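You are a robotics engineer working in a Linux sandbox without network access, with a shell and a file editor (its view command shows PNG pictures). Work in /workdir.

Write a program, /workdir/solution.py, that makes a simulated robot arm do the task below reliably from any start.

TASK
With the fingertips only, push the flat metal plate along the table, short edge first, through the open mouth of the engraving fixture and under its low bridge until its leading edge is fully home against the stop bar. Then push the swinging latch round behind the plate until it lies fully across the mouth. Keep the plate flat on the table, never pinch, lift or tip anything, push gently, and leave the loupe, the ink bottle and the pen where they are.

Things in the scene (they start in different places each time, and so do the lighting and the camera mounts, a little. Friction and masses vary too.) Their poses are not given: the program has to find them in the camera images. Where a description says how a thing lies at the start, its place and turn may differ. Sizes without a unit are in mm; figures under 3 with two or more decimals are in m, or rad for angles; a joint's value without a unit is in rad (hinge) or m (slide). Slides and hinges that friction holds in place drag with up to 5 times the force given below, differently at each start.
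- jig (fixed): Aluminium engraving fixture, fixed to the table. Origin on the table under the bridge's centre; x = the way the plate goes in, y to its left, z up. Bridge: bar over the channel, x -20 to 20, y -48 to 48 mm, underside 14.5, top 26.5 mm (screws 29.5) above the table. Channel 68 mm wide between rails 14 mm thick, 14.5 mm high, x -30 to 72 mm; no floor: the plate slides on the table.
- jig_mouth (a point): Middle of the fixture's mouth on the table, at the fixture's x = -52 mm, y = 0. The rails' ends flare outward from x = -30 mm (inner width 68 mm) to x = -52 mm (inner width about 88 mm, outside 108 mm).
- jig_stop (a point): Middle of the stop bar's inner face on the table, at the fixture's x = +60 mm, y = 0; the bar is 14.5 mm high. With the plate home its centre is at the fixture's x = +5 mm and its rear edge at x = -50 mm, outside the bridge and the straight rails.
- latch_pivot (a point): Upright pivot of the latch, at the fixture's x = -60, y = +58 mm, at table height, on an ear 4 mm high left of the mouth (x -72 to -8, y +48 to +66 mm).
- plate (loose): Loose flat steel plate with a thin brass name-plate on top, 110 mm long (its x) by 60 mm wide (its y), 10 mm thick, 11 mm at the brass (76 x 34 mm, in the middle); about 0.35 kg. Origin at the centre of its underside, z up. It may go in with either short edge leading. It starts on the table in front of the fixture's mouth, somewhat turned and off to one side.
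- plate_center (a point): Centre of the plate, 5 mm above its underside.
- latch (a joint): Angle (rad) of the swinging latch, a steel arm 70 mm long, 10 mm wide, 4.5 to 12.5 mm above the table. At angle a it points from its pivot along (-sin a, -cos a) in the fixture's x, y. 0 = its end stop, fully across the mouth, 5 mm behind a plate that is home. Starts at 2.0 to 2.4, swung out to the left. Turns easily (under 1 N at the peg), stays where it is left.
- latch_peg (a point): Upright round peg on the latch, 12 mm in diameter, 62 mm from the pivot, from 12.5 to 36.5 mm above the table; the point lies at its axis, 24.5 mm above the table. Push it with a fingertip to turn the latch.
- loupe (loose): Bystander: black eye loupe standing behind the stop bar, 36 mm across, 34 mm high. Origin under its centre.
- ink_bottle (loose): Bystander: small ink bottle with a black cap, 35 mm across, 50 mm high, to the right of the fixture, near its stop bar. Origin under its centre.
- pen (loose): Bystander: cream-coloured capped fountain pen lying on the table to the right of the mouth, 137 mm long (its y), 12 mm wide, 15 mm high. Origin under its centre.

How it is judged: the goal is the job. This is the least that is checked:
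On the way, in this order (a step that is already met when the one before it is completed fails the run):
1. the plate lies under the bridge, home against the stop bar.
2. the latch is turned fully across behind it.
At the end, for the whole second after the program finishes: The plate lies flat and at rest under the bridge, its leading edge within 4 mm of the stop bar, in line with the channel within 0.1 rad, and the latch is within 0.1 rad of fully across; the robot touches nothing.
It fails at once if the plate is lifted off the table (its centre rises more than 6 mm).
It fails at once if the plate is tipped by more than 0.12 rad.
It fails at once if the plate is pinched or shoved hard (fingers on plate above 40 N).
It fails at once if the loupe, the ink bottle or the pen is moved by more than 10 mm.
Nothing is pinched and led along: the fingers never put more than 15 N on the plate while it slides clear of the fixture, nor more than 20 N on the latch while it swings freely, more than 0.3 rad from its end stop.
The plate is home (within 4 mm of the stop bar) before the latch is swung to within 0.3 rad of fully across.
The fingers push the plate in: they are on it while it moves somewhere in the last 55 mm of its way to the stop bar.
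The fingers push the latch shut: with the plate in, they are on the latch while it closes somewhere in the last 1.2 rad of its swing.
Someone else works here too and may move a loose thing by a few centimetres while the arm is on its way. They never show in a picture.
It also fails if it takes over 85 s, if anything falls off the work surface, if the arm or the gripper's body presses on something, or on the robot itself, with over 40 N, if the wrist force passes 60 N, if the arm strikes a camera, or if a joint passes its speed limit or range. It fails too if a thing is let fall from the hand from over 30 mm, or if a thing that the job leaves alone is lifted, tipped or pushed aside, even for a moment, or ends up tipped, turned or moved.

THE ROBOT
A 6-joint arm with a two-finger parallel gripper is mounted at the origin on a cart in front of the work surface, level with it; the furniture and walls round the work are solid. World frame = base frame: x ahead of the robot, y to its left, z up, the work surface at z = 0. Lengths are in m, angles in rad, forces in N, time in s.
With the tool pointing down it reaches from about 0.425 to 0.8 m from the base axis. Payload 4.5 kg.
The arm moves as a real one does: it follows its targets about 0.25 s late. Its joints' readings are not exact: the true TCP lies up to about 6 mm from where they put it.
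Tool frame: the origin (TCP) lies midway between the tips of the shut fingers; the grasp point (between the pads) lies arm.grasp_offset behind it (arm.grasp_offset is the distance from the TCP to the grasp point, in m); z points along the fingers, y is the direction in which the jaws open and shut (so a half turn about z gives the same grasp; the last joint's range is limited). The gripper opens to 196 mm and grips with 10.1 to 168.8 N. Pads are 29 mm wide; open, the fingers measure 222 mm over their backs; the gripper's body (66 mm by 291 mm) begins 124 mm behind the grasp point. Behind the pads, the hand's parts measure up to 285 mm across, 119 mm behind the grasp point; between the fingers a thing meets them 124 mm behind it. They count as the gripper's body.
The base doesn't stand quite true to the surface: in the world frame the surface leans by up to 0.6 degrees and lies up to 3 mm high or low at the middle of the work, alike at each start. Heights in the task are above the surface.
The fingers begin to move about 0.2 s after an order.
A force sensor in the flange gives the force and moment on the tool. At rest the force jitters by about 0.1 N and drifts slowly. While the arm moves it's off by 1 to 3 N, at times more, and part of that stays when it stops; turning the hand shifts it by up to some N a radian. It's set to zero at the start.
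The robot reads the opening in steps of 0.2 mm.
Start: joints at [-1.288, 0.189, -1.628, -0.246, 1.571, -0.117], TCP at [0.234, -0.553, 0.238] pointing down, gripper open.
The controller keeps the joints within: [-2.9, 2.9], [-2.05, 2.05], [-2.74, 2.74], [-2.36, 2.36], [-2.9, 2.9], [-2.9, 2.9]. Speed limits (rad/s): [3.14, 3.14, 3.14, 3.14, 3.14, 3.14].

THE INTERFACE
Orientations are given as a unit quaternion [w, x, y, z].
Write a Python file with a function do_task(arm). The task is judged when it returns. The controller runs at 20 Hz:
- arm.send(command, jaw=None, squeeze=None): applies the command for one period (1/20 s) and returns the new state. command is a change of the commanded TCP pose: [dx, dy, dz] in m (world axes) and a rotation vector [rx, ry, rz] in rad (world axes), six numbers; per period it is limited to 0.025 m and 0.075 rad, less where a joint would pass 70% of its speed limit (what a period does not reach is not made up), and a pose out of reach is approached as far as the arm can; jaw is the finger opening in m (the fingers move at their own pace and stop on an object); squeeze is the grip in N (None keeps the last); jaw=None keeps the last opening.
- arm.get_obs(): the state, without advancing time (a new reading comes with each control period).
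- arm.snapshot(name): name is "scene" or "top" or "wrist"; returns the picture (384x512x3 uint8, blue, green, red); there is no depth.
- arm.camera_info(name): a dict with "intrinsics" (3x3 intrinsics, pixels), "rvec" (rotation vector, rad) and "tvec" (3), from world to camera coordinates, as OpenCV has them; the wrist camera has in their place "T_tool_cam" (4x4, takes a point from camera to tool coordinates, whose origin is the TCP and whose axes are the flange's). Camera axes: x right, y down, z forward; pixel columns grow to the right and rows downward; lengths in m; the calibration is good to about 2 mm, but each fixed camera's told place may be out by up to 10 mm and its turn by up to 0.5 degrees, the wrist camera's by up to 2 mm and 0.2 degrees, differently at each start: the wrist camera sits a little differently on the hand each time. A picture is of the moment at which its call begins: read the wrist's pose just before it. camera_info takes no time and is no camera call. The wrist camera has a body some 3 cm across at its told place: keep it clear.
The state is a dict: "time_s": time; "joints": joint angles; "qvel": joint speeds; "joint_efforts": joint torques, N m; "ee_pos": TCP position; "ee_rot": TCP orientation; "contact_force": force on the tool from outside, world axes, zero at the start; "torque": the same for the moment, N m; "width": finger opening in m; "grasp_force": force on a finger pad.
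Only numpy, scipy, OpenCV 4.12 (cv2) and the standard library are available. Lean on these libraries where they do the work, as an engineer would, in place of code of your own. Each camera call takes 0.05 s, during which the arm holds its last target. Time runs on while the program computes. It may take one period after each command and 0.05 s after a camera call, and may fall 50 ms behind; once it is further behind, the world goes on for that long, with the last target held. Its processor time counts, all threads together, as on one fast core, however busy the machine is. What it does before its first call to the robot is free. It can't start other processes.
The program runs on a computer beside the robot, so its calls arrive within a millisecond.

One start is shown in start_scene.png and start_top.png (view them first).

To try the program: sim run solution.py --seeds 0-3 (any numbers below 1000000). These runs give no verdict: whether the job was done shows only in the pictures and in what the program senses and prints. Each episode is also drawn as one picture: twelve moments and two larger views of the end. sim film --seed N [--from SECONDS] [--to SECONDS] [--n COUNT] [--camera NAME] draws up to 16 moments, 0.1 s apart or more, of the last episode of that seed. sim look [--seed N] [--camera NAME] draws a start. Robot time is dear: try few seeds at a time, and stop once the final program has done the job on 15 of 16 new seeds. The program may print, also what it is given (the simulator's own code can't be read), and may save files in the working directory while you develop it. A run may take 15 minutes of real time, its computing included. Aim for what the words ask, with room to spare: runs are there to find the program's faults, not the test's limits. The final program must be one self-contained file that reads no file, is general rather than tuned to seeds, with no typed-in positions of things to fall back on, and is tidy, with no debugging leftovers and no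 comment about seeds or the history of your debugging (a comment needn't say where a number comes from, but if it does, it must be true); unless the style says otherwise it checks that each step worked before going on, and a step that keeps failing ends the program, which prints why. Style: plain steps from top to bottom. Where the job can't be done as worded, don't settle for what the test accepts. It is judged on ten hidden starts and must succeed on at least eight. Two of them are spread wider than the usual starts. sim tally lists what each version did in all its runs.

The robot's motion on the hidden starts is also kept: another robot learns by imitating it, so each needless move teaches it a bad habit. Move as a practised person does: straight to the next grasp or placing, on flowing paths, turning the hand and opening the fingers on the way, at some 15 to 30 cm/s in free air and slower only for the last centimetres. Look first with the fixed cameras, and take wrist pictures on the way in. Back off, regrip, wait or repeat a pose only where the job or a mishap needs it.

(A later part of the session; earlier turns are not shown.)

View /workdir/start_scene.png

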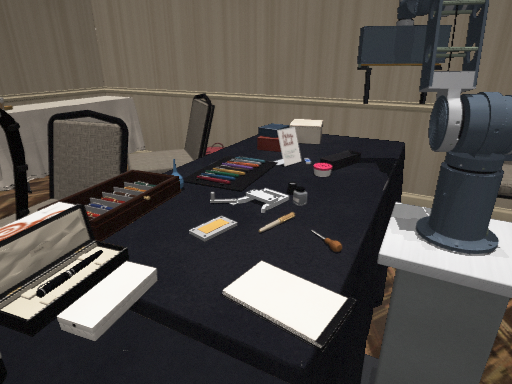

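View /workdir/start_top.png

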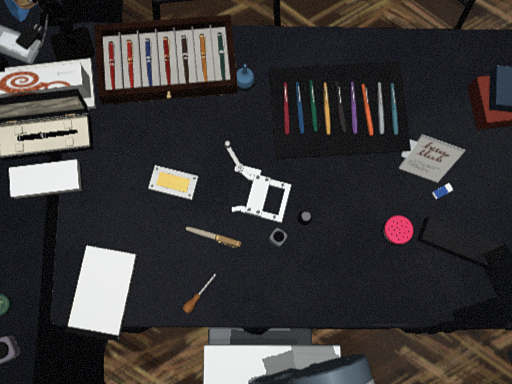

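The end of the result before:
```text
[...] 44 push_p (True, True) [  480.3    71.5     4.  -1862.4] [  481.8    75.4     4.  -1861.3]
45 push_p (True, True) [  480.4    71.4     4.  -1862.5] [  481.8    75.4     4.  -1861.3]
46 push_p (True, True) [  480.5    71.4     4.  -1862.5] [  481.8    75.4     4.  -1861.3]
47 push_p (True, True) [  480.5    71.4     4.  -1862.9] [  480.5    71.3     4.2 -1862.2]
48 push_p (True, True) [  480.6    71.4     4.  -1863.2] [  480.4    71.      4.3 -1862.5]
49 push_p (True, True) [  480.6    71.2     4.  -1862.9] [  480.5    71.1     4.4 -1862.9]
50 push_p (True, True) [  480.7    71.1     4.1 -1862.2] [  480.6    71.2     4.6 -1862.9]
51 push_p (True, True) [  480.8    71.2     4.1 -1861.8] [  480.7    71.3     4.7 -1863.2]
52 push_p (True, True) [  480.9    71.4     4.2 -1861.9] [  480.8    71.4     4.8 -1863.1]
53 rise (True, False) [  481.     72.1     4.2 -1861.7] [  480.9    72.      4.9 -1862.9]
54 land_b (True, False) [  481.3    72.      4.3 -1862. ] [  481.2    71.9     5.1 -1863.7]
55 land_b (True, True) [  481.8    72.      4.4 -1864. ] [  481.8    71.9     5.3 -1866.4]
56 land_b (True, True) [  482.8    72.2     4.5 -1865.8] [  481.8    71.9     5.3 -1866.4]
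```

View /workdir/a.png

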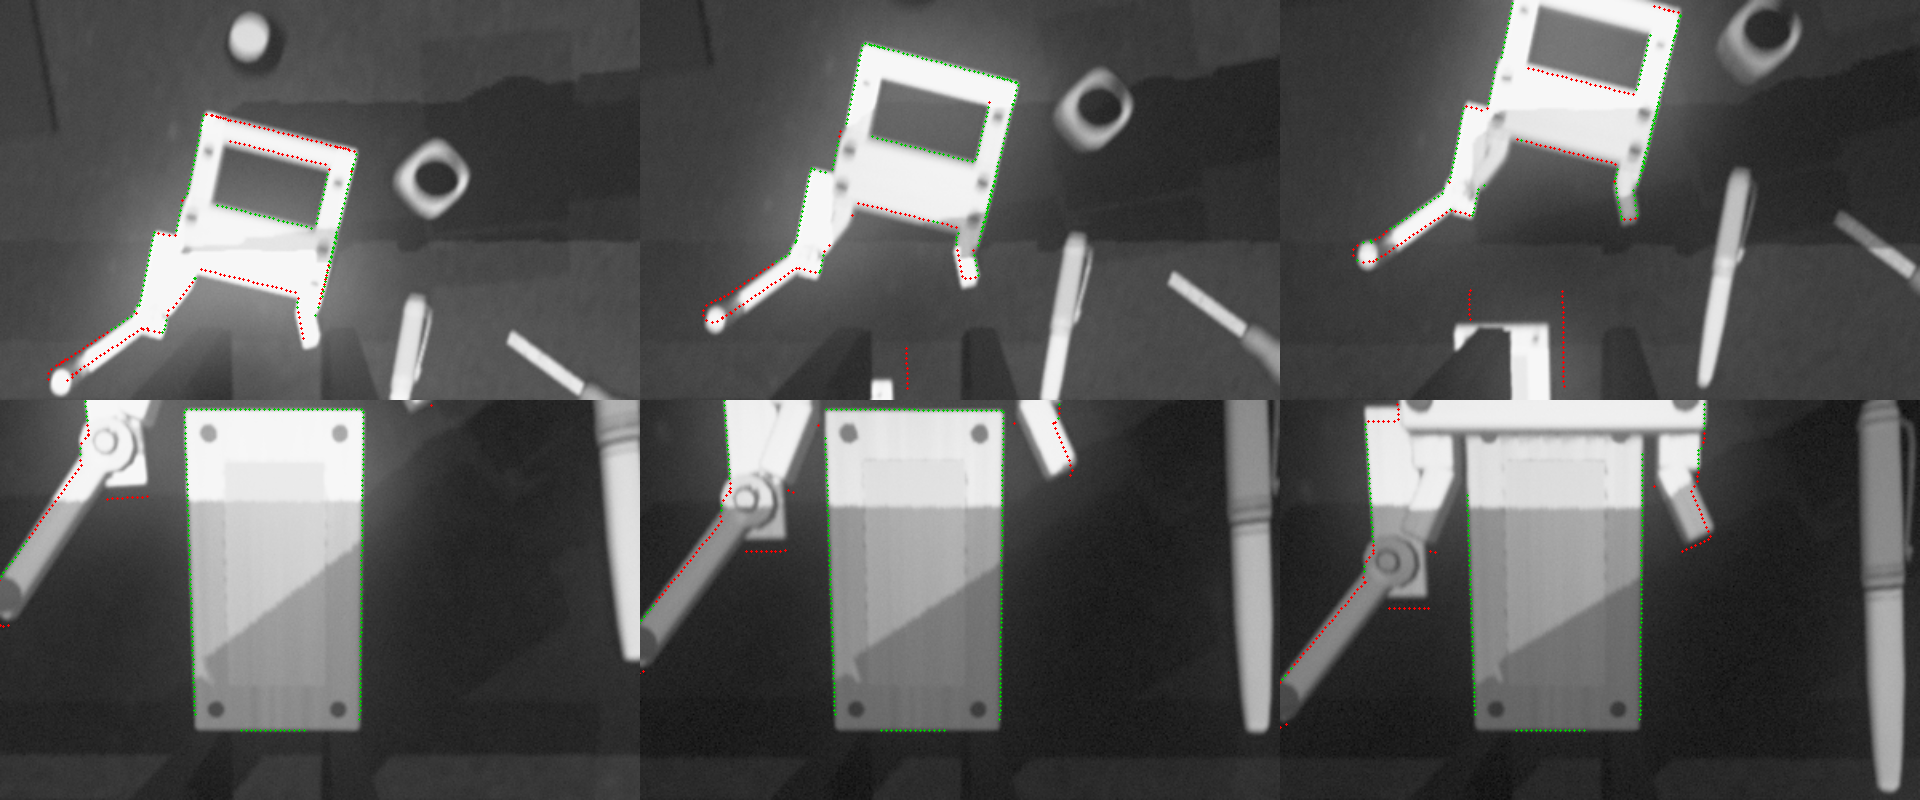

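```bash
cd /workdir; cat solution.py harness.py stress2.py > dev3.py; sim run dev3.py --seeds 15,21 | grep -v printed; sed -n '40,66p;175,600p' solution.py; awk 'length>120' solution.py
```

```text
seed 15: ran (21.72 s, 0.28 s of it while the program computed)
  peaks (forces smoothed over 0.04 s; joint_speed as a share of its limit): {'wrist_N': 7.79, 'joint_speed': 0.44}
    Plate not home: the push took too long
    Plate not home: the push took too long
    Latch not shut: the swing took too long
    Done: plate 0.1 mm from the stop bar, latch at 0.007 rad.
    /workdir/d/r_218751_2300.pkl
    top rel [-205.6  -21.8    0.   -60. ] wrist rel [-37.2   0.    0.2   3.8] jig [  483.1    30.8     5.7 -1862.1]
    push_plate n 83 max jump 4.8 fz -1.8 2.1
    swing_latch n 68 max jump 7.7 fz -4.1 2.6
    j6 max 2.68 j3 min -2.30
seed 21: ran (21.99 s, 0.29 s of it while the program computed)
  peaks (forces smoothed over 0.04 s; joint_speed as a share of its limit): {'wrist_N': 9.36, 'joint_speed': 0.47}
    Plate not home: the push took too long
    Plate not home: the push took too long
    Latch not shut: the swing took too long
    Done: plate -0.1 mm from the stop bar, latch at 0.001 rad.
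    /workdir/d/r_218696_2302.pkl
    top rel [-207.2   19.1    0.  -240. ] wrist rel [-32.8   0.2   0.    3.3] jig [  462.6    16.2     5.5 -1842.8]
    push_plate n 86 max jump 5.8 fz -2.3 1.2
    swing_latch n 72 max jump 8.6 fz -5.8 1.8
    j6 max 2.70 j3 min -2.37
seed 15 drawn, picture: /workdir/pics/film_30_15.png
seed 21 drawn, picture: /workdir/pics/film_30_21.png
2 run
       box(60, 72, -48, 48, 0, 14.5),                                      # stop bar
       box(-72, -8, 48, 66, 0, 4),                                         # ear
       box(-30, 72, 34, 48, 0, 14.5), box(-30, 72, -48, -34, 0, 14.5),     # rails
       *(prism([(-30, 34 * s), (-52, 44 * s), (-48, 53 * s), (-26, 43 * s)], 0, 14.5)
         for s in (1, -1))]                                                # flares

HALF_LENGTH = 55 * MM           # of the plate
MOUTH_X = -52 * MM              # places in the fixture's frame
THROAT_X = -30 * MM
HOME_X = 5 * MM
PIVOT = np.array([-60, 58, 0]) * MM
PEG_RADIUS = 62 * MM

PUSH_JAW = 34 * MM              # puts the fingertips near the plate's rear corners
PUSH_HEIGHT = 4.5 * MM          # fingertips above the table
PLATE_REACH = 66.5 * MM         # TCP to the plate's centre while pushing
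PEG_HEIGHT = 20 * MM            # fingertips above the table, clear of the latch arm
PEG_REACH = 16.5 * MM           # TCP to the peg's axis while pushing
LANDING_GAP = 12 * MM           # the fingers come down this far from what they will push
CRUISE_HEIGHT = 195 * MM
HOP_HEIGHT = 60 * MM            # clears the peg
HAND_ROW = 243                  # the gripper's body fills the wrist picture below this row

TICK = 0.15                     # two commands and one picture
CREEP = 5 * MM                  # per second, onto a stop
TOUCH_FORCE = 4.0               # a stop has been met
TABLE_FORCE = 6.0               # the fingertips brush the table
    keep &= sample(view.clear, pixels, normals, np.arange(-3, 2)).all(1)
    return points[keep], pixels[keep], normals[keep]


def find_edges(view, pixels, normals, reach):
    """The strongest bright-to-dark step along each normal, and whether it is a clear one."""
    steps = np.arange(-reach - 2, reach + 2.1, 0.5)
    profile = sample(view.grey, pixels, normals, steps)
    contrast = (profile[:, 2:-6] + 10) / (profile[:, 6:-2] + 10)
    window = contrast.argmax(1)[:, None] + np.arange(8)
    drop = np.take_along_axis(np.maximum(-np.diff(profile), 0), window, 1) ** 2 + 1e-6
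    offset = (drop * (steps[window] + 0.25)).sum(1) / drop.sum(1)
    return pixels + normals * offset[:, None], contrast.max(1) > 1.3


def fit(view, shape, guess, slack, others=(), reaches=(8, 3), least=15, share=0.7):
    """Fit the shape's outline to the picture; slack is how far each part of the guess may be out.

    Gives None unless `least` outline points, and `share` of those in view, lie on an edge.
    """
    scale = np.r_[slack, 0.5]       # the fifth unknown is how far glare swells the outline, in pixels
    change = np.zeros(5)

    def misses(change):
        shift = change * scale
        return ((view.project(place(guess + shift[:4], points)) - edges) * normals).sum(1) + shift[4]

    for reach in reaches:
        points, pixels, normals = outline(view, shape, guess + (change * scale)[:4], others, reach)
        if len(points) < least:
            return None
        edges, found = find_edges(view, pixels, normals, reach)
        change = least_squares(lambda c: np.r_[np.arcsinh(2 * misses(c)[found]) / 2, c], change,
                               method="lm", max_nfev=40, xtol=1e-3, ftol=1e-3).x
    agree = found & (np.abs(misses(change)) < 1.2)
    if agree.sum() < least or agree.mean() < share:
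        return None
    return guess + (change * scale)[:4]


class Scene:
    """Where the fixture, the plate and the latch are believed to be."""

    def __init__(self, view):
        """Find all three, roughly, in the top camera's picture."""
        jig, score = search(view, JIG, [0.55, 0, 0], 0.28, np.arange(-np.pi, np.pi, 0.1))
        if score < 0.45:
            raise Failure("the top camera does not show the fixture")
        self.jig, _ = search(view, JIG, jig, 0.01, jig[3] + np.linspace(-0.08, 0.08, 9))
        self.plate, score = search(view, PLATE, place(self.jig, [-0.22, 0, 0]), 0.11,
                                   self.jig[3] + np.linspace(-0.9, 0.9, 31))
        if score < 0.55:
            raise Failure("the top camera does not show the plate in front of the fixture")
        latch, _ = search(view, LATCH, place(self.jig, PIVOT), 3 * MM,
                          [latch_pose(self.jig, a)[3] for a in np.arange(1.6, 2.8, 0.04)])
        self.angle = latch_angle(self.jig, latch)

    def besides(self, shape):
        things = [(JIG, self.jig), (PLATE, self.plate), (LATCH, latch_pose(self.jig, self.angle))]
        return [thing for thing in things if thing[0] is not shape]

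    def sight_jig(self, view):
        """Measure the fixture and its latch from the air. True if the fixture was seen."""
        guess, score = search(view, JIG, self.jig, 0.035, self.jig[3] + np.array([-0.04, 0, 0.04]))
        if score < 0.4:
            return False
        pose = fit(view, JIG, guess, [5 * MM, 5 * MM, 5 * MM, 0.05],
                   [(LATCH, latch_pose(guess, self.angle))], reaches=(6, 4), least=80, share=0.55)
        if pose is not None:
            self.jig = pose
            self.sight_latch(view)
        return pose is not None

    def sight_latch(self, view):
        """Measure the latch's angle. True if it was seen."""
        pose = fit(view, LATCH, latch_pose(self.jig, self.angle), [0.3 * MM, 0.3 * MM, 0.1 * MM, 0.1],
                   self.besides(LATCH))
        if pose is not None:
            self.angle = latch_angle(self.jig, pose)
        return pose is not None

    def sight_plate(self, view):
        """Measure the plate from the air, also if it has been moved. True if it was seen."""
        if self.plate_gap() < 0.11:     # partly inside the fixture
            return self.follow(view)[0]
        slack = [5 * MM, 5 * MM, 4 * MM, 0.05]
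        pose = fit(view, PLATE, self.plate, slack, self.besides(PLATE), least=50, share=0.92)
        if pose is None:
            guess, score = search(view, PLATE, self.plate, 0.08, self.plate[3] + np.linspace(-0.7, 0.7, 21))
            if score > 0.45:
                pose = fit(view, PLATE, guess, slack, self.besides(PLATE), least=60, share=0.8)
        if pose is not None:
            self.plate = pose
        return pose is not None

    def follow(self, view):
        """Refine all three from close by. Gives whether the plate and the latch were seen."""
        jig = fit(view, JIG, self.jig, [2 * MM, 2 * MM, 0.2 * MM, 0.002], self.besides(JIG), (10, 5, 3), least=30)
        if jig is not None:
            self.jig = jig
        for further in (0, 4 * MM, 8 * MM, 12 * MM): # a push that is broken off runs on a little
            plate = fit(view, PLATE, compose(self.plate, [further, 0, 0, 0]), [3 * MM, 3 * MM, 0.3 * MM, 0.03],
                        self.besides(PLATE), (4, 3), share=0.85)
            if plate is not None:
                self.plate = plate
                break
        return plate is not None, self.sight_latch(view)

    def plate_gap(self):
        """From the plate's leading edge to the stop bar."""
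        return HOME_X - relative(self.plate, self.jig)[0]


def top_view(arm):
    info = arm.camera_info("top")
    return View(arm.snapshot("top"), info["intrinsics"], np.c_[cv2.Rodrigues(info["rvec"])[0], info["tvec"]])


# ------------------------------------------------------------------ motion

class Hand:
    """The hand, pointing down. `target` is the commanded pose, which `pose` follows with a lag."""

    def __init__(self, arm):
        self.arm = arm
        self.state = arm.get_obs()
        self.target = self.pose
        self.velocity = np.zeros(4)
        self.jaw = PUSH_JAW

    @property
    def axes(self):
        return Rotation.from_quat(np.roll(self.state["ee_rot"], -1)).as_matrix()

    @property
    def pose(self):
        axes = self.axes
        return np.r_[self.state["ee_pos"], np.arctan2(axes[1, 0], axes[0, 0])]

    @property
    def force(self):
        return np.array(self.state["contact_force"])

    def look(self):
        """Take a wrist picture, with the gripper masked out."""
        self.state = self.arm.get_obs()
        info = self.arm.camera_info("wrist")
        tool = np.r_[np.c_[self.axes, self.state["ee_pos"]], [[0, 0, 0, 1]]]
        view = View(self.arm.snapshot("wrist"), info["intrinsics"], np.linalg.inv(tool @ info["T_tool_cam"]))
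        view.clear[HAND_ROW:] = 0
        gap = self.state["width"] / 2 / MM
        for s in (1, -1):
            finger = np.r_[box(-14, 14, s * (gap - 3), s * (gap + 12), 0, 0),
                           box(-17, 17, s * (gap - 3), s * (gap + 19), -110, -110)]
            paint(view.clear, view.project(finger @ tool[:3, :3].T + tool[:3, 3]), 0)
        return view

    def send(self, step):
        self.state = self.arm.send(np.r_[step[:3], 0, 0, step[3]], jaw=self.jaw)
        self.target = self.target + step

    def move(self, velocity):
        """Move for one tick and return the wrist picture that ends it."""
        self.velocity = velocity
        self.send(velocity * TICK / 2)
        self.send(velocity * TICK / 2)
        return self.look()

    def move_to(self, pose):
        """Move to a pose that is one tick away."""
        return self.move((pose - self.target) / TICK)

    def distance(self, goal):
        """How far the target is from standing over the goal, counting the turn that is left."""
        return np.hypot(*(goal - self.target)[:2]) + 0.03 * abs(goal[3] - self.target[3])

    def reached(self, goal):
        return self.distance(goal) < 3 * MM and abs(goal[2] - self.target[2]) < 1 * MM

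    def glide(self, goal, table, ceiling):
        """One tick of a flowing path: up clear of the table, across below the ceiling, steeply down onto the goal."""
        distance = self.distance(goal)
        error = goal - self.target
        error[2] = min(table + ceiling, goal[2] + 0.45 * np.sqrt(max(distance - 2 * MM, 0))) - self.target[2]
        headroom = 1 if distance < 0.02 else np.clip((self.target[2] - table - 0.02) / 0.025, 0, 1)
        velocity = self.velocity.copy()
        for axes, top_speed, accel in (([0, 1], 0.28 * headroom, 0.45), ([2], 0.18, 0.45), ([3], 0.95, 2.5)):
            left = np.linalg.norm(error[axes]) + 1e-9
            change = error[axes] / left * min(top_speed, braking_speed(left, accel)) - velocity[axes]
            velocity[axes] += change * min(1, 1.6 * accel * TICK / (np.linalg.norm(change) + 1e-9))
        return self.move(velocity)

    def creep(self, direction, limit):
        """Creep along direction until a stop is felt. False if there is none within limit."""
        forces = []
        for _ in range(int(limit / CREEP * 20)):
            self.send(np.r_[direction * CREEP / 20, 0])
            forces.append(-self.force @ direction)
            if forces[-1] - np.median(forces) > TOUCH_FORCE:
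                return True
        return False

    def back_off(self, direction):
        """Draw the fingers back from what they were pushing along direction, curving upward."""
        lag = max((self.target - self.pose)[:3] @ direction, 0)
        for back, up in ((lag + 2 * MM, 0), (2.5 * MM, 0), (2 * MM, 1 * MM), (1.5 * MM, 2.5 * MM)):
            step = np.r_[-direction * back + [0, 0, up], 0]
            self.send(step)
        self.velocity = step * 20


def braking_speed(distance, accel):
    """The speed for this tick from which a stop can be made within distance."""
    half = accel * TICK / 2
    return min(np.sqrt(2 * accel * max(distance, 0) + half ** 2) - half, max(distance, 0) / (1.15 * TICK))


def steer(nose):
    """Plan the plate's way into the channel from the pose of its leading edge in the fixture's frame.

    The unknowns are how far the leading edge and the centre drift sideways per unit of travel. The
    first is bounded by the fingertips' spread, the second by their friction; within these bounds
    the plate stays square on the fingers. Gives the first drift and curvature, and the leading
    edge's offset on reaching the mouth.
    """
    count = 14
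    step = max(0.03 - nose[0], 0.06) / count
    xs = nose[0] + step * np.arange(1, count + 1)
    total = np.tril(np.ones((count, count))) * step
    bend = np.c_[np.eye(count), -np.eye(count)] / HALF_LENGTH
    yaw = total @ bend
    side = total @ (np.eye(count, 2 * count) + yaw - bend * step / 2)
    free_side = nose[1] + (xs - nose[0]) * np.tan(nose[3])
    side_weight = np.interp(xs, [MOUTH_X - 0.02, MOUTH_X, THROAT_X], [0, 1 / (6 * MM), 1 / (2 * MM)])
    yaw_weight = np.interp(xs, [MOUTH_X, THROAT_X, 0], [1 / 0.6, 1 / 0.15, 1 / 0.04])
    bound = np.repeat([0.35, 0.8], count)
    drift = lsq_linear(np.r_[side * side_weight[:, None], yaw * yaw_weight[:, None], np.diag(1 / bound)],
                       np.r_[-free_side * side_weight, -nose[3] * yaw_weight, np.zeros(2 * count)],
                       (-bound, bound), method="bvls").x
    return drift[0], (bend @ drift)[0], np.interp(MOUTH_X, np.r_[nose[0], xs], np.r_[nose[1], free_side + side @ drift])


# ------------------------------------------------------------------ the steps

def ticks(seconds):
    return range(int(seconds / TICK))


def behind_plate(scene):
    return compose(scene.plate, [-PLATE_REACH - LANDING_GAP, 0, PUSH_HEIGHT, 0])


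def fly_over_fixture(hand, scene):
    """Head for the plate and measure the fixture in passing; turn back for it only if it was missed."""
    seen = missed = False
    for _ in ticks(12):
        along = relative(hand.pose, scene.jig)[0]
        if seen and along < -0.02:
            return
        missed = missed or along < -0.1
        goal = compose(scene.jig, [-0.04, 0, 0.12, 0]) if missed else behind_plate(scene)
        seen = scene.sight_jig(hand.glide(goal, scene.jig[2], CRUISE_HEIGHT)) or seen
    raise Failure("the wrist camera does not show the fixture")


def land_behind_plate(hand, scene):
    """Come down behind the plate's rear edge, but only while the plate is in sight."""
    lost = False
    for _ in ticks(10):
        goal = compose(scene.plate, [-0.05, 0, 0.12, 0]) if lost else behind_plate(scene)
        seen = scene.sight_plate(hand.glide(goal, scene.plate[2], CRUISE_HEIGHT))
        if seen and hand.reached(behind_plate(scene)):
            return
        lost = not seen and (lost or hand.distance(goal) < 0.02)
    raise Failure("the wrist camera does not show the plate")


def carried(hand, scene, held):
    """Where the plate is if it lies against the fingers as it last did."""
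    pose = compose(hand.pose, held)
    pose[2] = scene.plate[2]
    return pose


def push_plate(hand, scene):
    """Steer the plate into the channel and onto the stop bar. Gives what went wrong, or None."""
    scene.jig[2] = scene.plate[2]
    ahead, aside = relative(scene.plate, hand.target)[:2]
    run_up = ahead - PLATE_REACH
    held = np.array([PLATE_REACH, aside, -PUSH_HEIGHT, 0])      # the plate's pose in the hand's frame
    rest, lift, speed, unseen = hand.force, 0, 0.02, 0
    for _ in ticks(15):
        forward = turn(hand.target[3])[:, 0]
        nose = compose(hand.target, [held[0] + HALF_LENGTH, held[1], 0, 0])
        nose_in_jig = relative(nose, scene.jig)
        left = HOME_X + HALF_LENGTH - nose_in_jig[0] - 1.5 * MM
        if left < 0.5 * MM:
            felt = hand.creep(forward, 7 * MM)
            scene.plate = carried(hand, scene, held)
            return None if felt else "the stop bar was not felt"

        drift, curvature, miss = steer(nose_in_jig) if run_up < 1 * MM else (0, 0, 0)
        if abs(miss) > 11 * MM and -0.025 < nose_in_jig[0] - MOUTH_X < 0:
            return "the plate would miss the mouth"
        swing = np.hypot(1, drift - curvature * (held[0] + HALF_LENGTH))
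        speed = min(speed + 0.015, 0.07, 0.11 / swing, braking_speed(left, 0.08))
        travel = speed * TICK
        run_up -= travel
        nose = compose(nose, [travel, travel * (drift + curvature * travel / 2), 0, curvature * travel])
        pose = compose(nose, [-held[0] - HALF_LENGTH, -held[1], 0, 0])
        pose[2] = scene.plate[2] + PUSH_HEIGHT + lift
        view = hand.move_to(pose)

        if relative(scene.plate, hand.pose)[0] < held[0]:
            scene.plate = carried(hand, scene, held)
        seen, _ = scene.follow(view)
        unseen = 0 if seen else unseen + 1
        if seen and relative(scene.plate, hand.pose)[0] < PLATE_REACH + 3 * MM:
            held = relative(scene.plate, hand.pose)

        load = hand.force - rest
        rest = rest + 0.15 * load
        if load[2] > TABLE_FORCE:
            lift = min(lift + 1 * MM, 3 * MM)
        if -load @ forward > JAM_FORCE:
            return "the plate is stuck"
        if abs(held[1]) > 12 * MM or abs(held[3]) > 0.2:
            return "the plate slipped off the fingers"
        if unseen > 2 and nose_in_jig[0] < THROAT_X:
            return "the plate went out of sight"
    return "the push took too long"


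def rise(hand, scene, height):
    """Lift the fingers to a height above the table, looking on the way. Gives whether plate and latch were seen."""
    goal = np.r_[hand.target[:2], scene.jig[2] + height + 0.015, hand.target[3]]
    while True:
        seen = scene.follow(hand.glide(goal, scene.jig[2], CRUISE_HEIGHT))
        if hand.target[2] > scene.jig[2] + height:
            return seen


def plate_fault(scene):
    if scene.plate_gap() > 2.5 * MM:
        return f"the plate is {scene.plate_gap() / MM:.1f} mm short of the stop bar"
    if abs(relative(scene.plate, scene.jig)[3]) > 0.08:
        return "the plate lies askew in the channel"
    return None


def at_peg(hand, scene, angle):
    """The pose that has the back of the fingers on the peg, as square to it as the last joint allows."""
    pose = compose(latch_pose(scene.jig, angle), [PEG_RADIUS, -PEG_REACH, PEG_HEIGHT, np.pi])
    pose[3] = max(pose[3], hand.pose[3] + hand.state["joints"][5] - 2.7)
    return pose


def arc_angle(hand, scene):
    """The latch angle at which the peg would just touch the fingers."""
    x, y = relative(hand.pose, scene.jig)[:2] - PIVOT[:2]
    return np.arctan2(-x, -y) - np.arctan2(PEG_REACH, PEG_RADIUS)


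def land_behind_peg(hand, scene):
    """Hop over the latch, shutting the fingers, and come down on the peg's far side."""
    hand.jaw = 0
    for _ in ticks(8):
        goal = at_peg(hand, scene, scene.angle + LANDING_GAP / PEG_RADIUS)
        if hand.reached(goal):
            return
        scene.follow(hand.glide(goal, scene.jig[2], HOP_HEIGHT))
    raise Failure("the hand did not get behind the latch peg")


def swing_latch(hand, scene):
    """Lead the peg round its arc and onto the end stop. Gives what went wrong, or None."""
    angle = scene.angle + LANDING_GAP / PEG_RADIUS
    lead = 0        # how far the latch is seen to run ahead of arc_angle
    rate, rest = 0.2, hand.force
    for _ in ticks(10):
        forward = turn(latch_pose(scene.jig, angle)[3])[:, 1]
        left = angle - lead - 0.025
        if left < 0.008:
            felt = hand.creep(forward, 7 * MM)
            scene.angle = arc_angle(hand, scene) - lead
            return None if felt else "the latch's end stop was not felt"
        rate = min(rate + 0.25, 0.9, braking_speed(left, 1.3))
        angle -= rate * TICK
        view = hand.move_to(at_peg(hand, scene, angle))

        on_peg = arc_angle(hand, scene) - lead < scene.angle
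        if on_peg:
            scene.angle = arc_angle(hand, scene) - lead
        _, seen = scene.follow(view)
        if seen and on_peg:
            lead = arc_angle(hand, scene) - scene.angle

        load = hand.force - rest
        rest = rest + 0.5 * load
        if np.linalg.norm(load) > JAM_FORCE:
            return "the latch is stuck"
        if abs(lead) > 0.15:
            return "the peg slipped off the fingers"
    return "the swing took too long"


def seat_plate(hand, scene):
    for _ in range(TRIES):
        land_behind_plate(hand, scene)
        trouble = push_plate(hand, scene)
        hand.back_off(turn(hand.target[3])[:, 0])
        seen, _ = rise(hand, scene, 0.02)
        fault = plate_fault(scene) if seen or not trouble else "the plate is not seen"
        if not fault:
            return
        print("Plate not home:", trouble or fault)
    raise Failure("the plate does not go home")


def shut_latch(hand, scene):
    for _ in range(TRIES):
        land_behind_peg(hand, scene)
        trouble = swing_latch(hand, scene)
        hand.back_off(turn(latch_pose(scene.jig, scene.angle)[3])[:, 1])
        _, seen = rise(hand, scene, 0.055)
        if (seen or not trouble) and scene.angle < 0.06:
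```

```bash
cd /workdir; python3 - <<'E'
s=open('solution.py').read()
def rep(a,b):
    global s
    assert s.count(a)==1,a
    s=s.replace(a,b)
rep("12 * MM): # a push","12 * MM):        # a push")
rep("PEG_RADIUS = 62 * MM\n","PEG_ARM = 62 * MM               # pivot to peg\n")
s=s.replace("PEG_RADIUS","PEG_ARM")
rep('''def seat_plate(hand, scene):
''','''def seat_plate(hand, scene):
    """Push the plate home and check it, trying again from where it lies if need be."""
''')
rep('''def shut_latch(hand, scene):
''','''def shut_latch(hand, scene):
    """Swing the latch across and check it, trying again from where it stands if need be."""
''')
rep('''def plate_fault(scene):
''','''def plate_fault(scene):
    """Why the plate does not count as home, or None."""
''')
rep('''        drift, curvature, miss = steer(''','''        # Move the hand as one piece with the plate, along the start of a fresh plan.
        drift, curvature, miss = steer(''')
rep('''        if relative(scene.plate, hand.pose)[0] < held[0]:
''','''        # See how the plate really lies on the fingers.
        if relative(scene.plate, hand.pose)[0] < held[0]:
''')
rep('''        load = hand.force - rest
        rest = rest + 0.15''','''        # The force reading drifts as the hand moves, so only quick changes count.
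        load = hand.force - rest
        rest = rest + 0.15''')
open('solution.py','w').write(s)
E
sim run solution.py --seeds 5000-5007 | grep -v printed
```

```text
seed 5000: ran (16.25 s, 0.05 s of it while the program computed)
  peaks (forces smoothed over 0.04 s; joint_speed as a share of its limit): {'wrist_N': 8.71, 'joint_speed': 0.47}
    Done: plate -0.3 mm from the stop bar, latch at -0.002 rad.
seed 5001: ran (15.6 s, 0.05 s of it while the program computed)
  peaks (forces smoothed over 0.04 s; joint_speed as a share of its limit): {'wrist_N': 7.78, 'joint_speed': 0.4}
    Done: plate -0.1 mm from the stop bar, latch at -0.003 rad.
seed 5002: ran (16.56 s, 0.06 s of it while the program computed)
  peaks (forces smoothed over 0.04 s; joint_speed as a share of its limit): {'wrist_N': 9.12, 'joint_speed': 0.43}
    Done: plate -0.3 mm from the stop bar, latch at -0.003 rad.
seed 5003: ran (16.2 s, 0.05 s of it while the program computed)
  peaks (forces smoothed over 0.04 s; joint_speed as a share of its limit): {'wrist_N': 7.63, 'joint_speed': 0.38}
    Done: plate -0.5 mm from the stop bar, latch at -0.001 rad.
seed 5004: ran (15.76 s, 0.06 s of it while the program computed)
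  peaks (forces smoothed over 0.04 s; joint_speed as a share of its limit): {'wrist_N': 6.51, 'joint_speed': 0.36}
    Done: plate -0.3 mm from the stop bar, latch at -0.007 rad.
seed 5005: ran (15.61 s, 0.06 s of it while the program computed)
  peaks (forces smoothed over 0.04 s; joint_speed as a share of its limit): {'wrist_N': 7.72, 'joint_speed': 0.42}
    Done: plate -0.3 mm from the stop bar, latch at -0.005 rad.
seed 5006: ran (16.25 s, 0.05 s of it while the program computed)
  peaks (forces smoothed over 0.04 s; joint_speed as a share of its limit): {'wrist_N': 7.23, 'joint_speed': 0.38}
    Done: plate -0.4 mm from the stop bar, latch at -0.002 rad.
seed 5007: ran (16.46 s, 0.06 s of it while the program computed)
  peaks (forces smoothed over 0.04 s; joint_speed as a share of its limit): {'wrist_N': 7.13, 'joint_speed': 0.33}
    Done: plate -0.4 mm from the stop bar, latch at -0.001 rad.
seed 5000 drawn, picture: /workdir/pics/film_38_5000.png
seed 5001 drawn, picture: /workdir/pics/film_38_5001.png
seed 5002 drawn, picture: /workdir/pics/film_38_5002.png
seed 5003 drawn, picture: /workdir/pics/film_38_5003.png
seed 5004 drawn, picture: /workdir/pics/film_38_5004.png
seed 5005 drawn, picture: /workdir/pics/film_38_5005.png
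seed 5006 drawn, picture: /workdir/pics/film_38_5006.png
seed 5007 drawn, picture: /workdir/pics/film_38_5007.png
8 run
```

```bash
cd /workdir; sim run solution.py --seeds 5008-5015 | grep -v -e printed -e drawn; python3 -c "
import cv2,glob,numpy as np
f=[sorted(glob.glob('pics/film_*_%d.png'%s))[-1] for s in range(5000,5016)]
I=[cv2.imread(x)[675:] for x in f]
I=[np.hstack([i[80:310,230:580],i[130:360,790:1080]]) for i in I]
I+=[I[0]*0]*2
cv2.imwrite('a.png',np.vstack([np.hstack(I[k:k+3]) for k in range(0,18,3)]))"; sim tally
```

View /workdir/a.png

```text
seed 5008: ran (15.75 s, 0.05 s of it while the program computed)
  peaks (forces smoothed over 0.04 s; joint_speed as a share of its limit): {'wrist_N': 6.11, 'joint_speed': 0.38}
    Done: plate -0.4 mm from the stop bar, latch at -0.002 rad.
seed 5009: ran (16.15 s, 0.05 s of it while the program computed)
  peaks (forces smoothed over 0.04 s; joint_speed as a share of its limit): {'wrist_N': 7.57, 'joint_speed': 0.34}
    Done: plate -0.1 mm from the stop bar, latch at -0.000 rad.
seed 5010: ran (15.96 s, 0.06 s of it while the program computed)
  peaks (forces smoothed over 0.04 s; joint_speed as a share of its limit): {'wrist_N': 6.56, 'joint_speed': 0.45}
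    Done: plate -0.1 mm from the stop bar, latch at -0.000 rad.
seed 5011: ran (15.35 s, 0.05 s of it while the program computed)
  peaks (forces smoothed over 0.04 s; joint_speed as a share of its limit): {'wrist_N': 8.06, 'joint_speed': 0.39}
    Done: plate 0.1 mm from the stop bar, latch at 0.003 rad.
seed 5012: ran (16.56 s, 0.06 s of it while the program computed)
  peaks (forces smoothed over 0.04 s; joint_speed as a share of its limit): {'wrist_N': 8.4, 'joint_speed': 0.41}
    Done: plate -0.1 mm from the stop bar, latch at -0.001 rad.
seed 5013: ran (16.7 s, 0.05 s of it while the program computed)
  peaks (forces smoothed over 0.04 s; joint_speed as a share of its limit): {'wrist_N': 8.77, 'joint_speed': 0.45}
    Done: plate 0.1 mm from the stop bar, latch at 0.003 rad.
seed 5014: ran (16.05 s)
  peaks (forces smoothed over 0.04 s; joint_speed as a share of its limit): {'wrist_N': 8.11, 'joint_speed': 0.42}
    Done: plate 0.1 mm from the stop bar, latch at 0.000 rad.
seed 5015: ran (15.75 s)
  peaks (forces smoothed over 0.04 s; joint_speed as a share of its limit): {'wrist_N': 7.56, 'joint_speed': 0.38}
    Done: plate -0.1 mm from the stop bar, latch at -0.003 rad.
8 run
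version 1, probe.py: 6 runs, on seeds 0-5; peak wrist force 0 N, highest fall 0 mm, largest shift of a thing to be left alone 0 mm
version 2, probe2.py: 1 runs, on seeds 0; peak wrist force 47 N, highest fall 0 mm, largest shift of a thing to be left alone 0 mm
version 3, exp.py: 1 runs, on seeds 1; peak wrist force 62 N, highest fall 0 mm, largest shift of a thing to be left alone 0 mm
version 4, dev.py: 1 runs, on seeds 0; peak wrist force 6 N, highest fall 0 mm, largest shift of a thing to be left alone 0 mm
version 5, dev.py: 1 runs, on seeds 0; peak wrist force 7 N, highest fall 0 mm, largest shift of a thing to be left alone 0 mm
version 6, dev.py: 12 runs, on seeds 20,33,35,41-43,100-105; peak wrist force 9 N, highest fall 0 mm, largest shift of a thing to be left alone 0 mm
version 7, dev2.py: 4 runs, on seeds 22,35,38,42; peak wrist force 7 N, highest fall 0 mm, largest shift of a thing to be left alone 0 mm
version 8, dev3.py: 2 runs, on seeds 11,15; peak wrist force 9 N, highest fall 0 mm, largest shift of a thing to be left alone 0 mm
version 9, dev3.py: 2 runs, on seeds 15,21; peak wrist force 9 N, highest fall 0 mm, largest shift of a thing to be left alone 0 mm
version 10, solution.py as it stands: 16 runs, on seeds 5000-5015; peak wrist force 9 N, highest fall 0 mm, largest shift of a thing to be left alone 0 mm
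```

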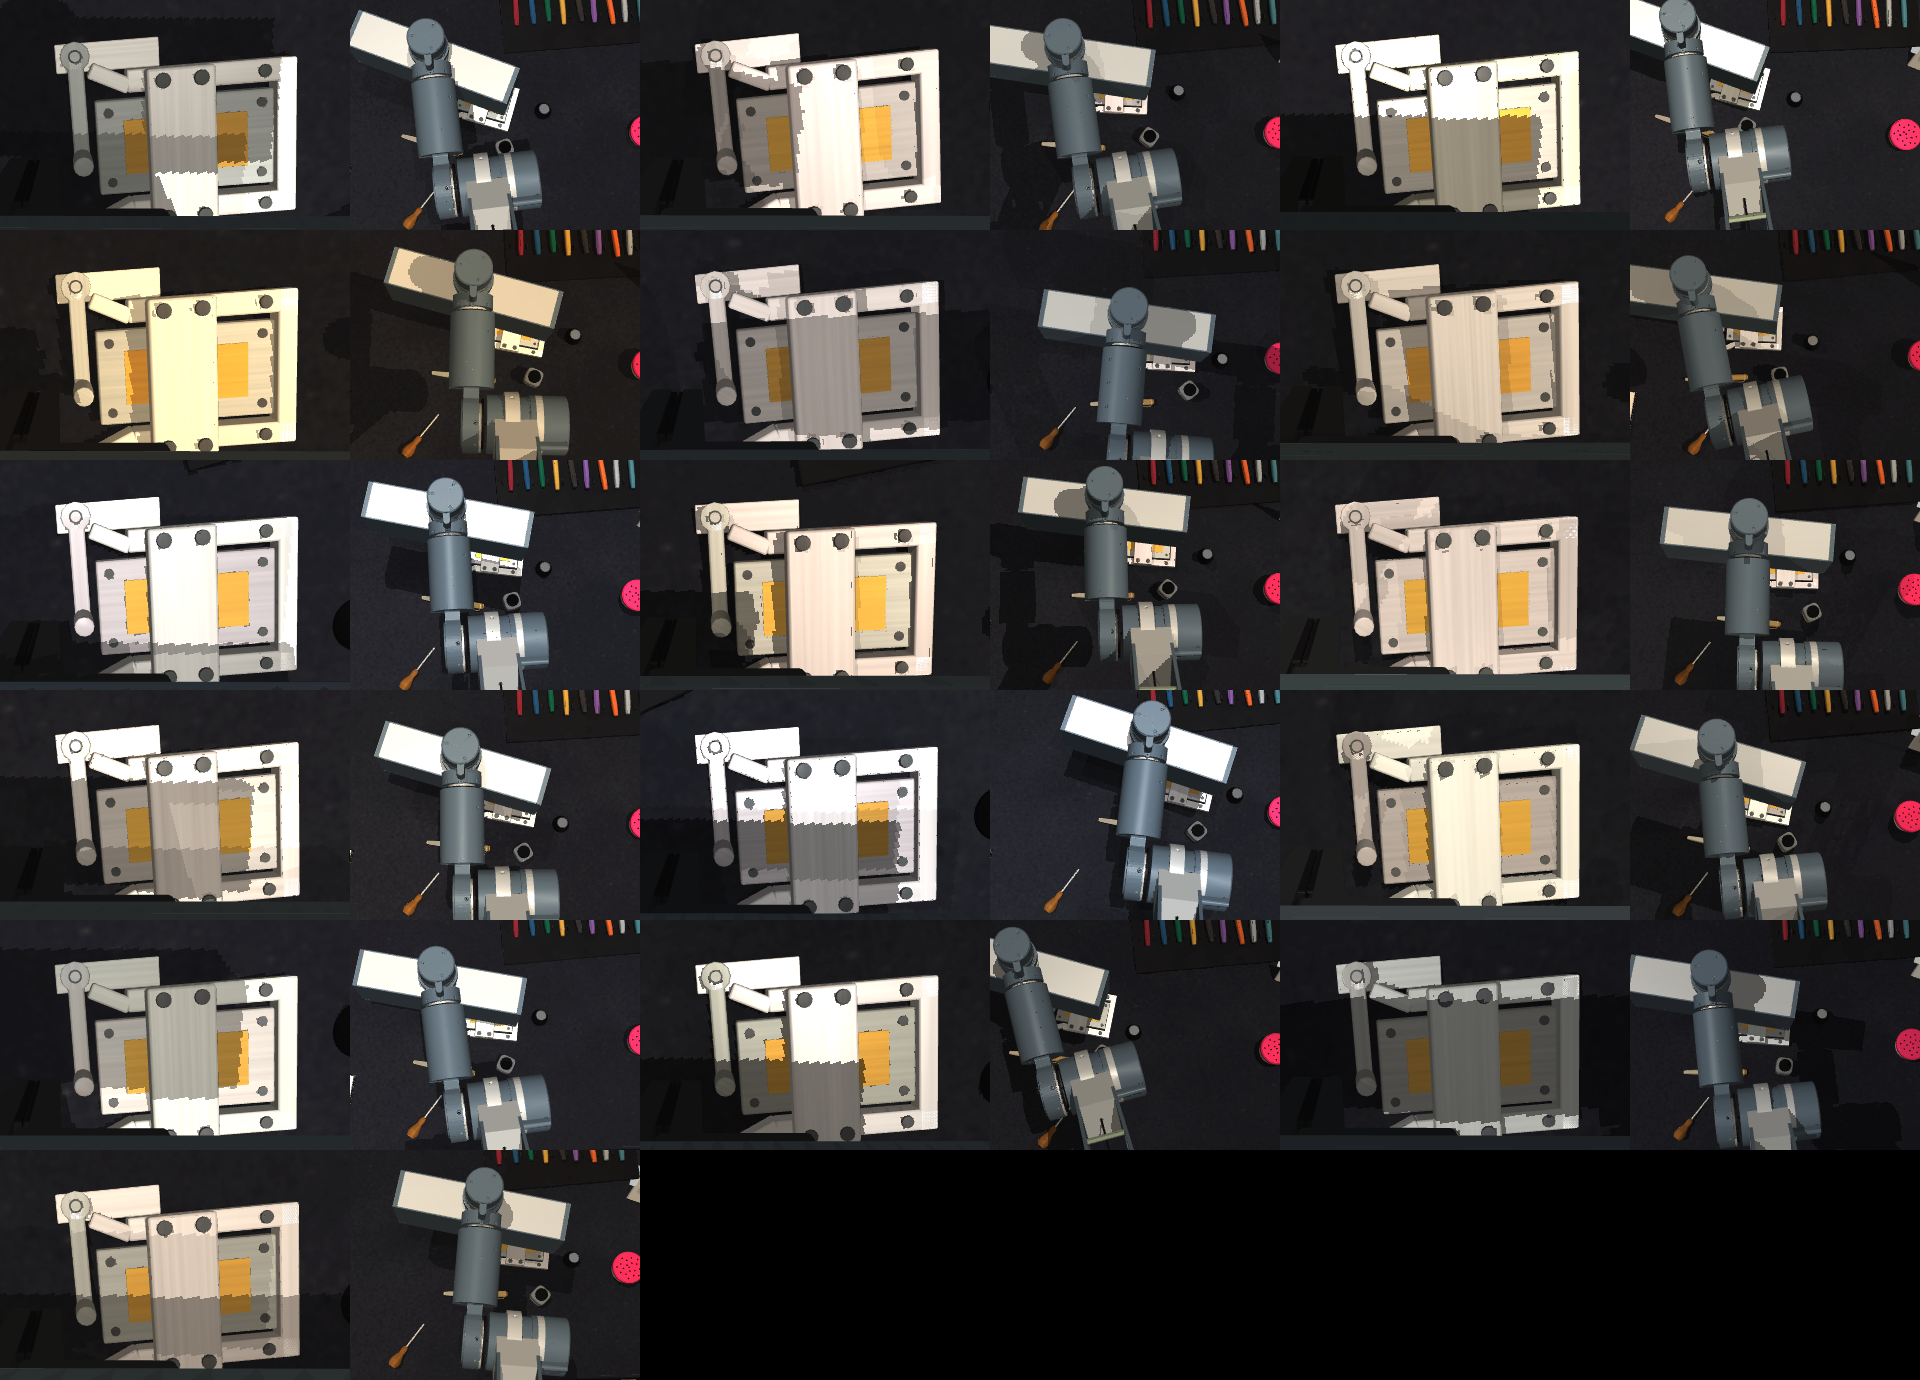

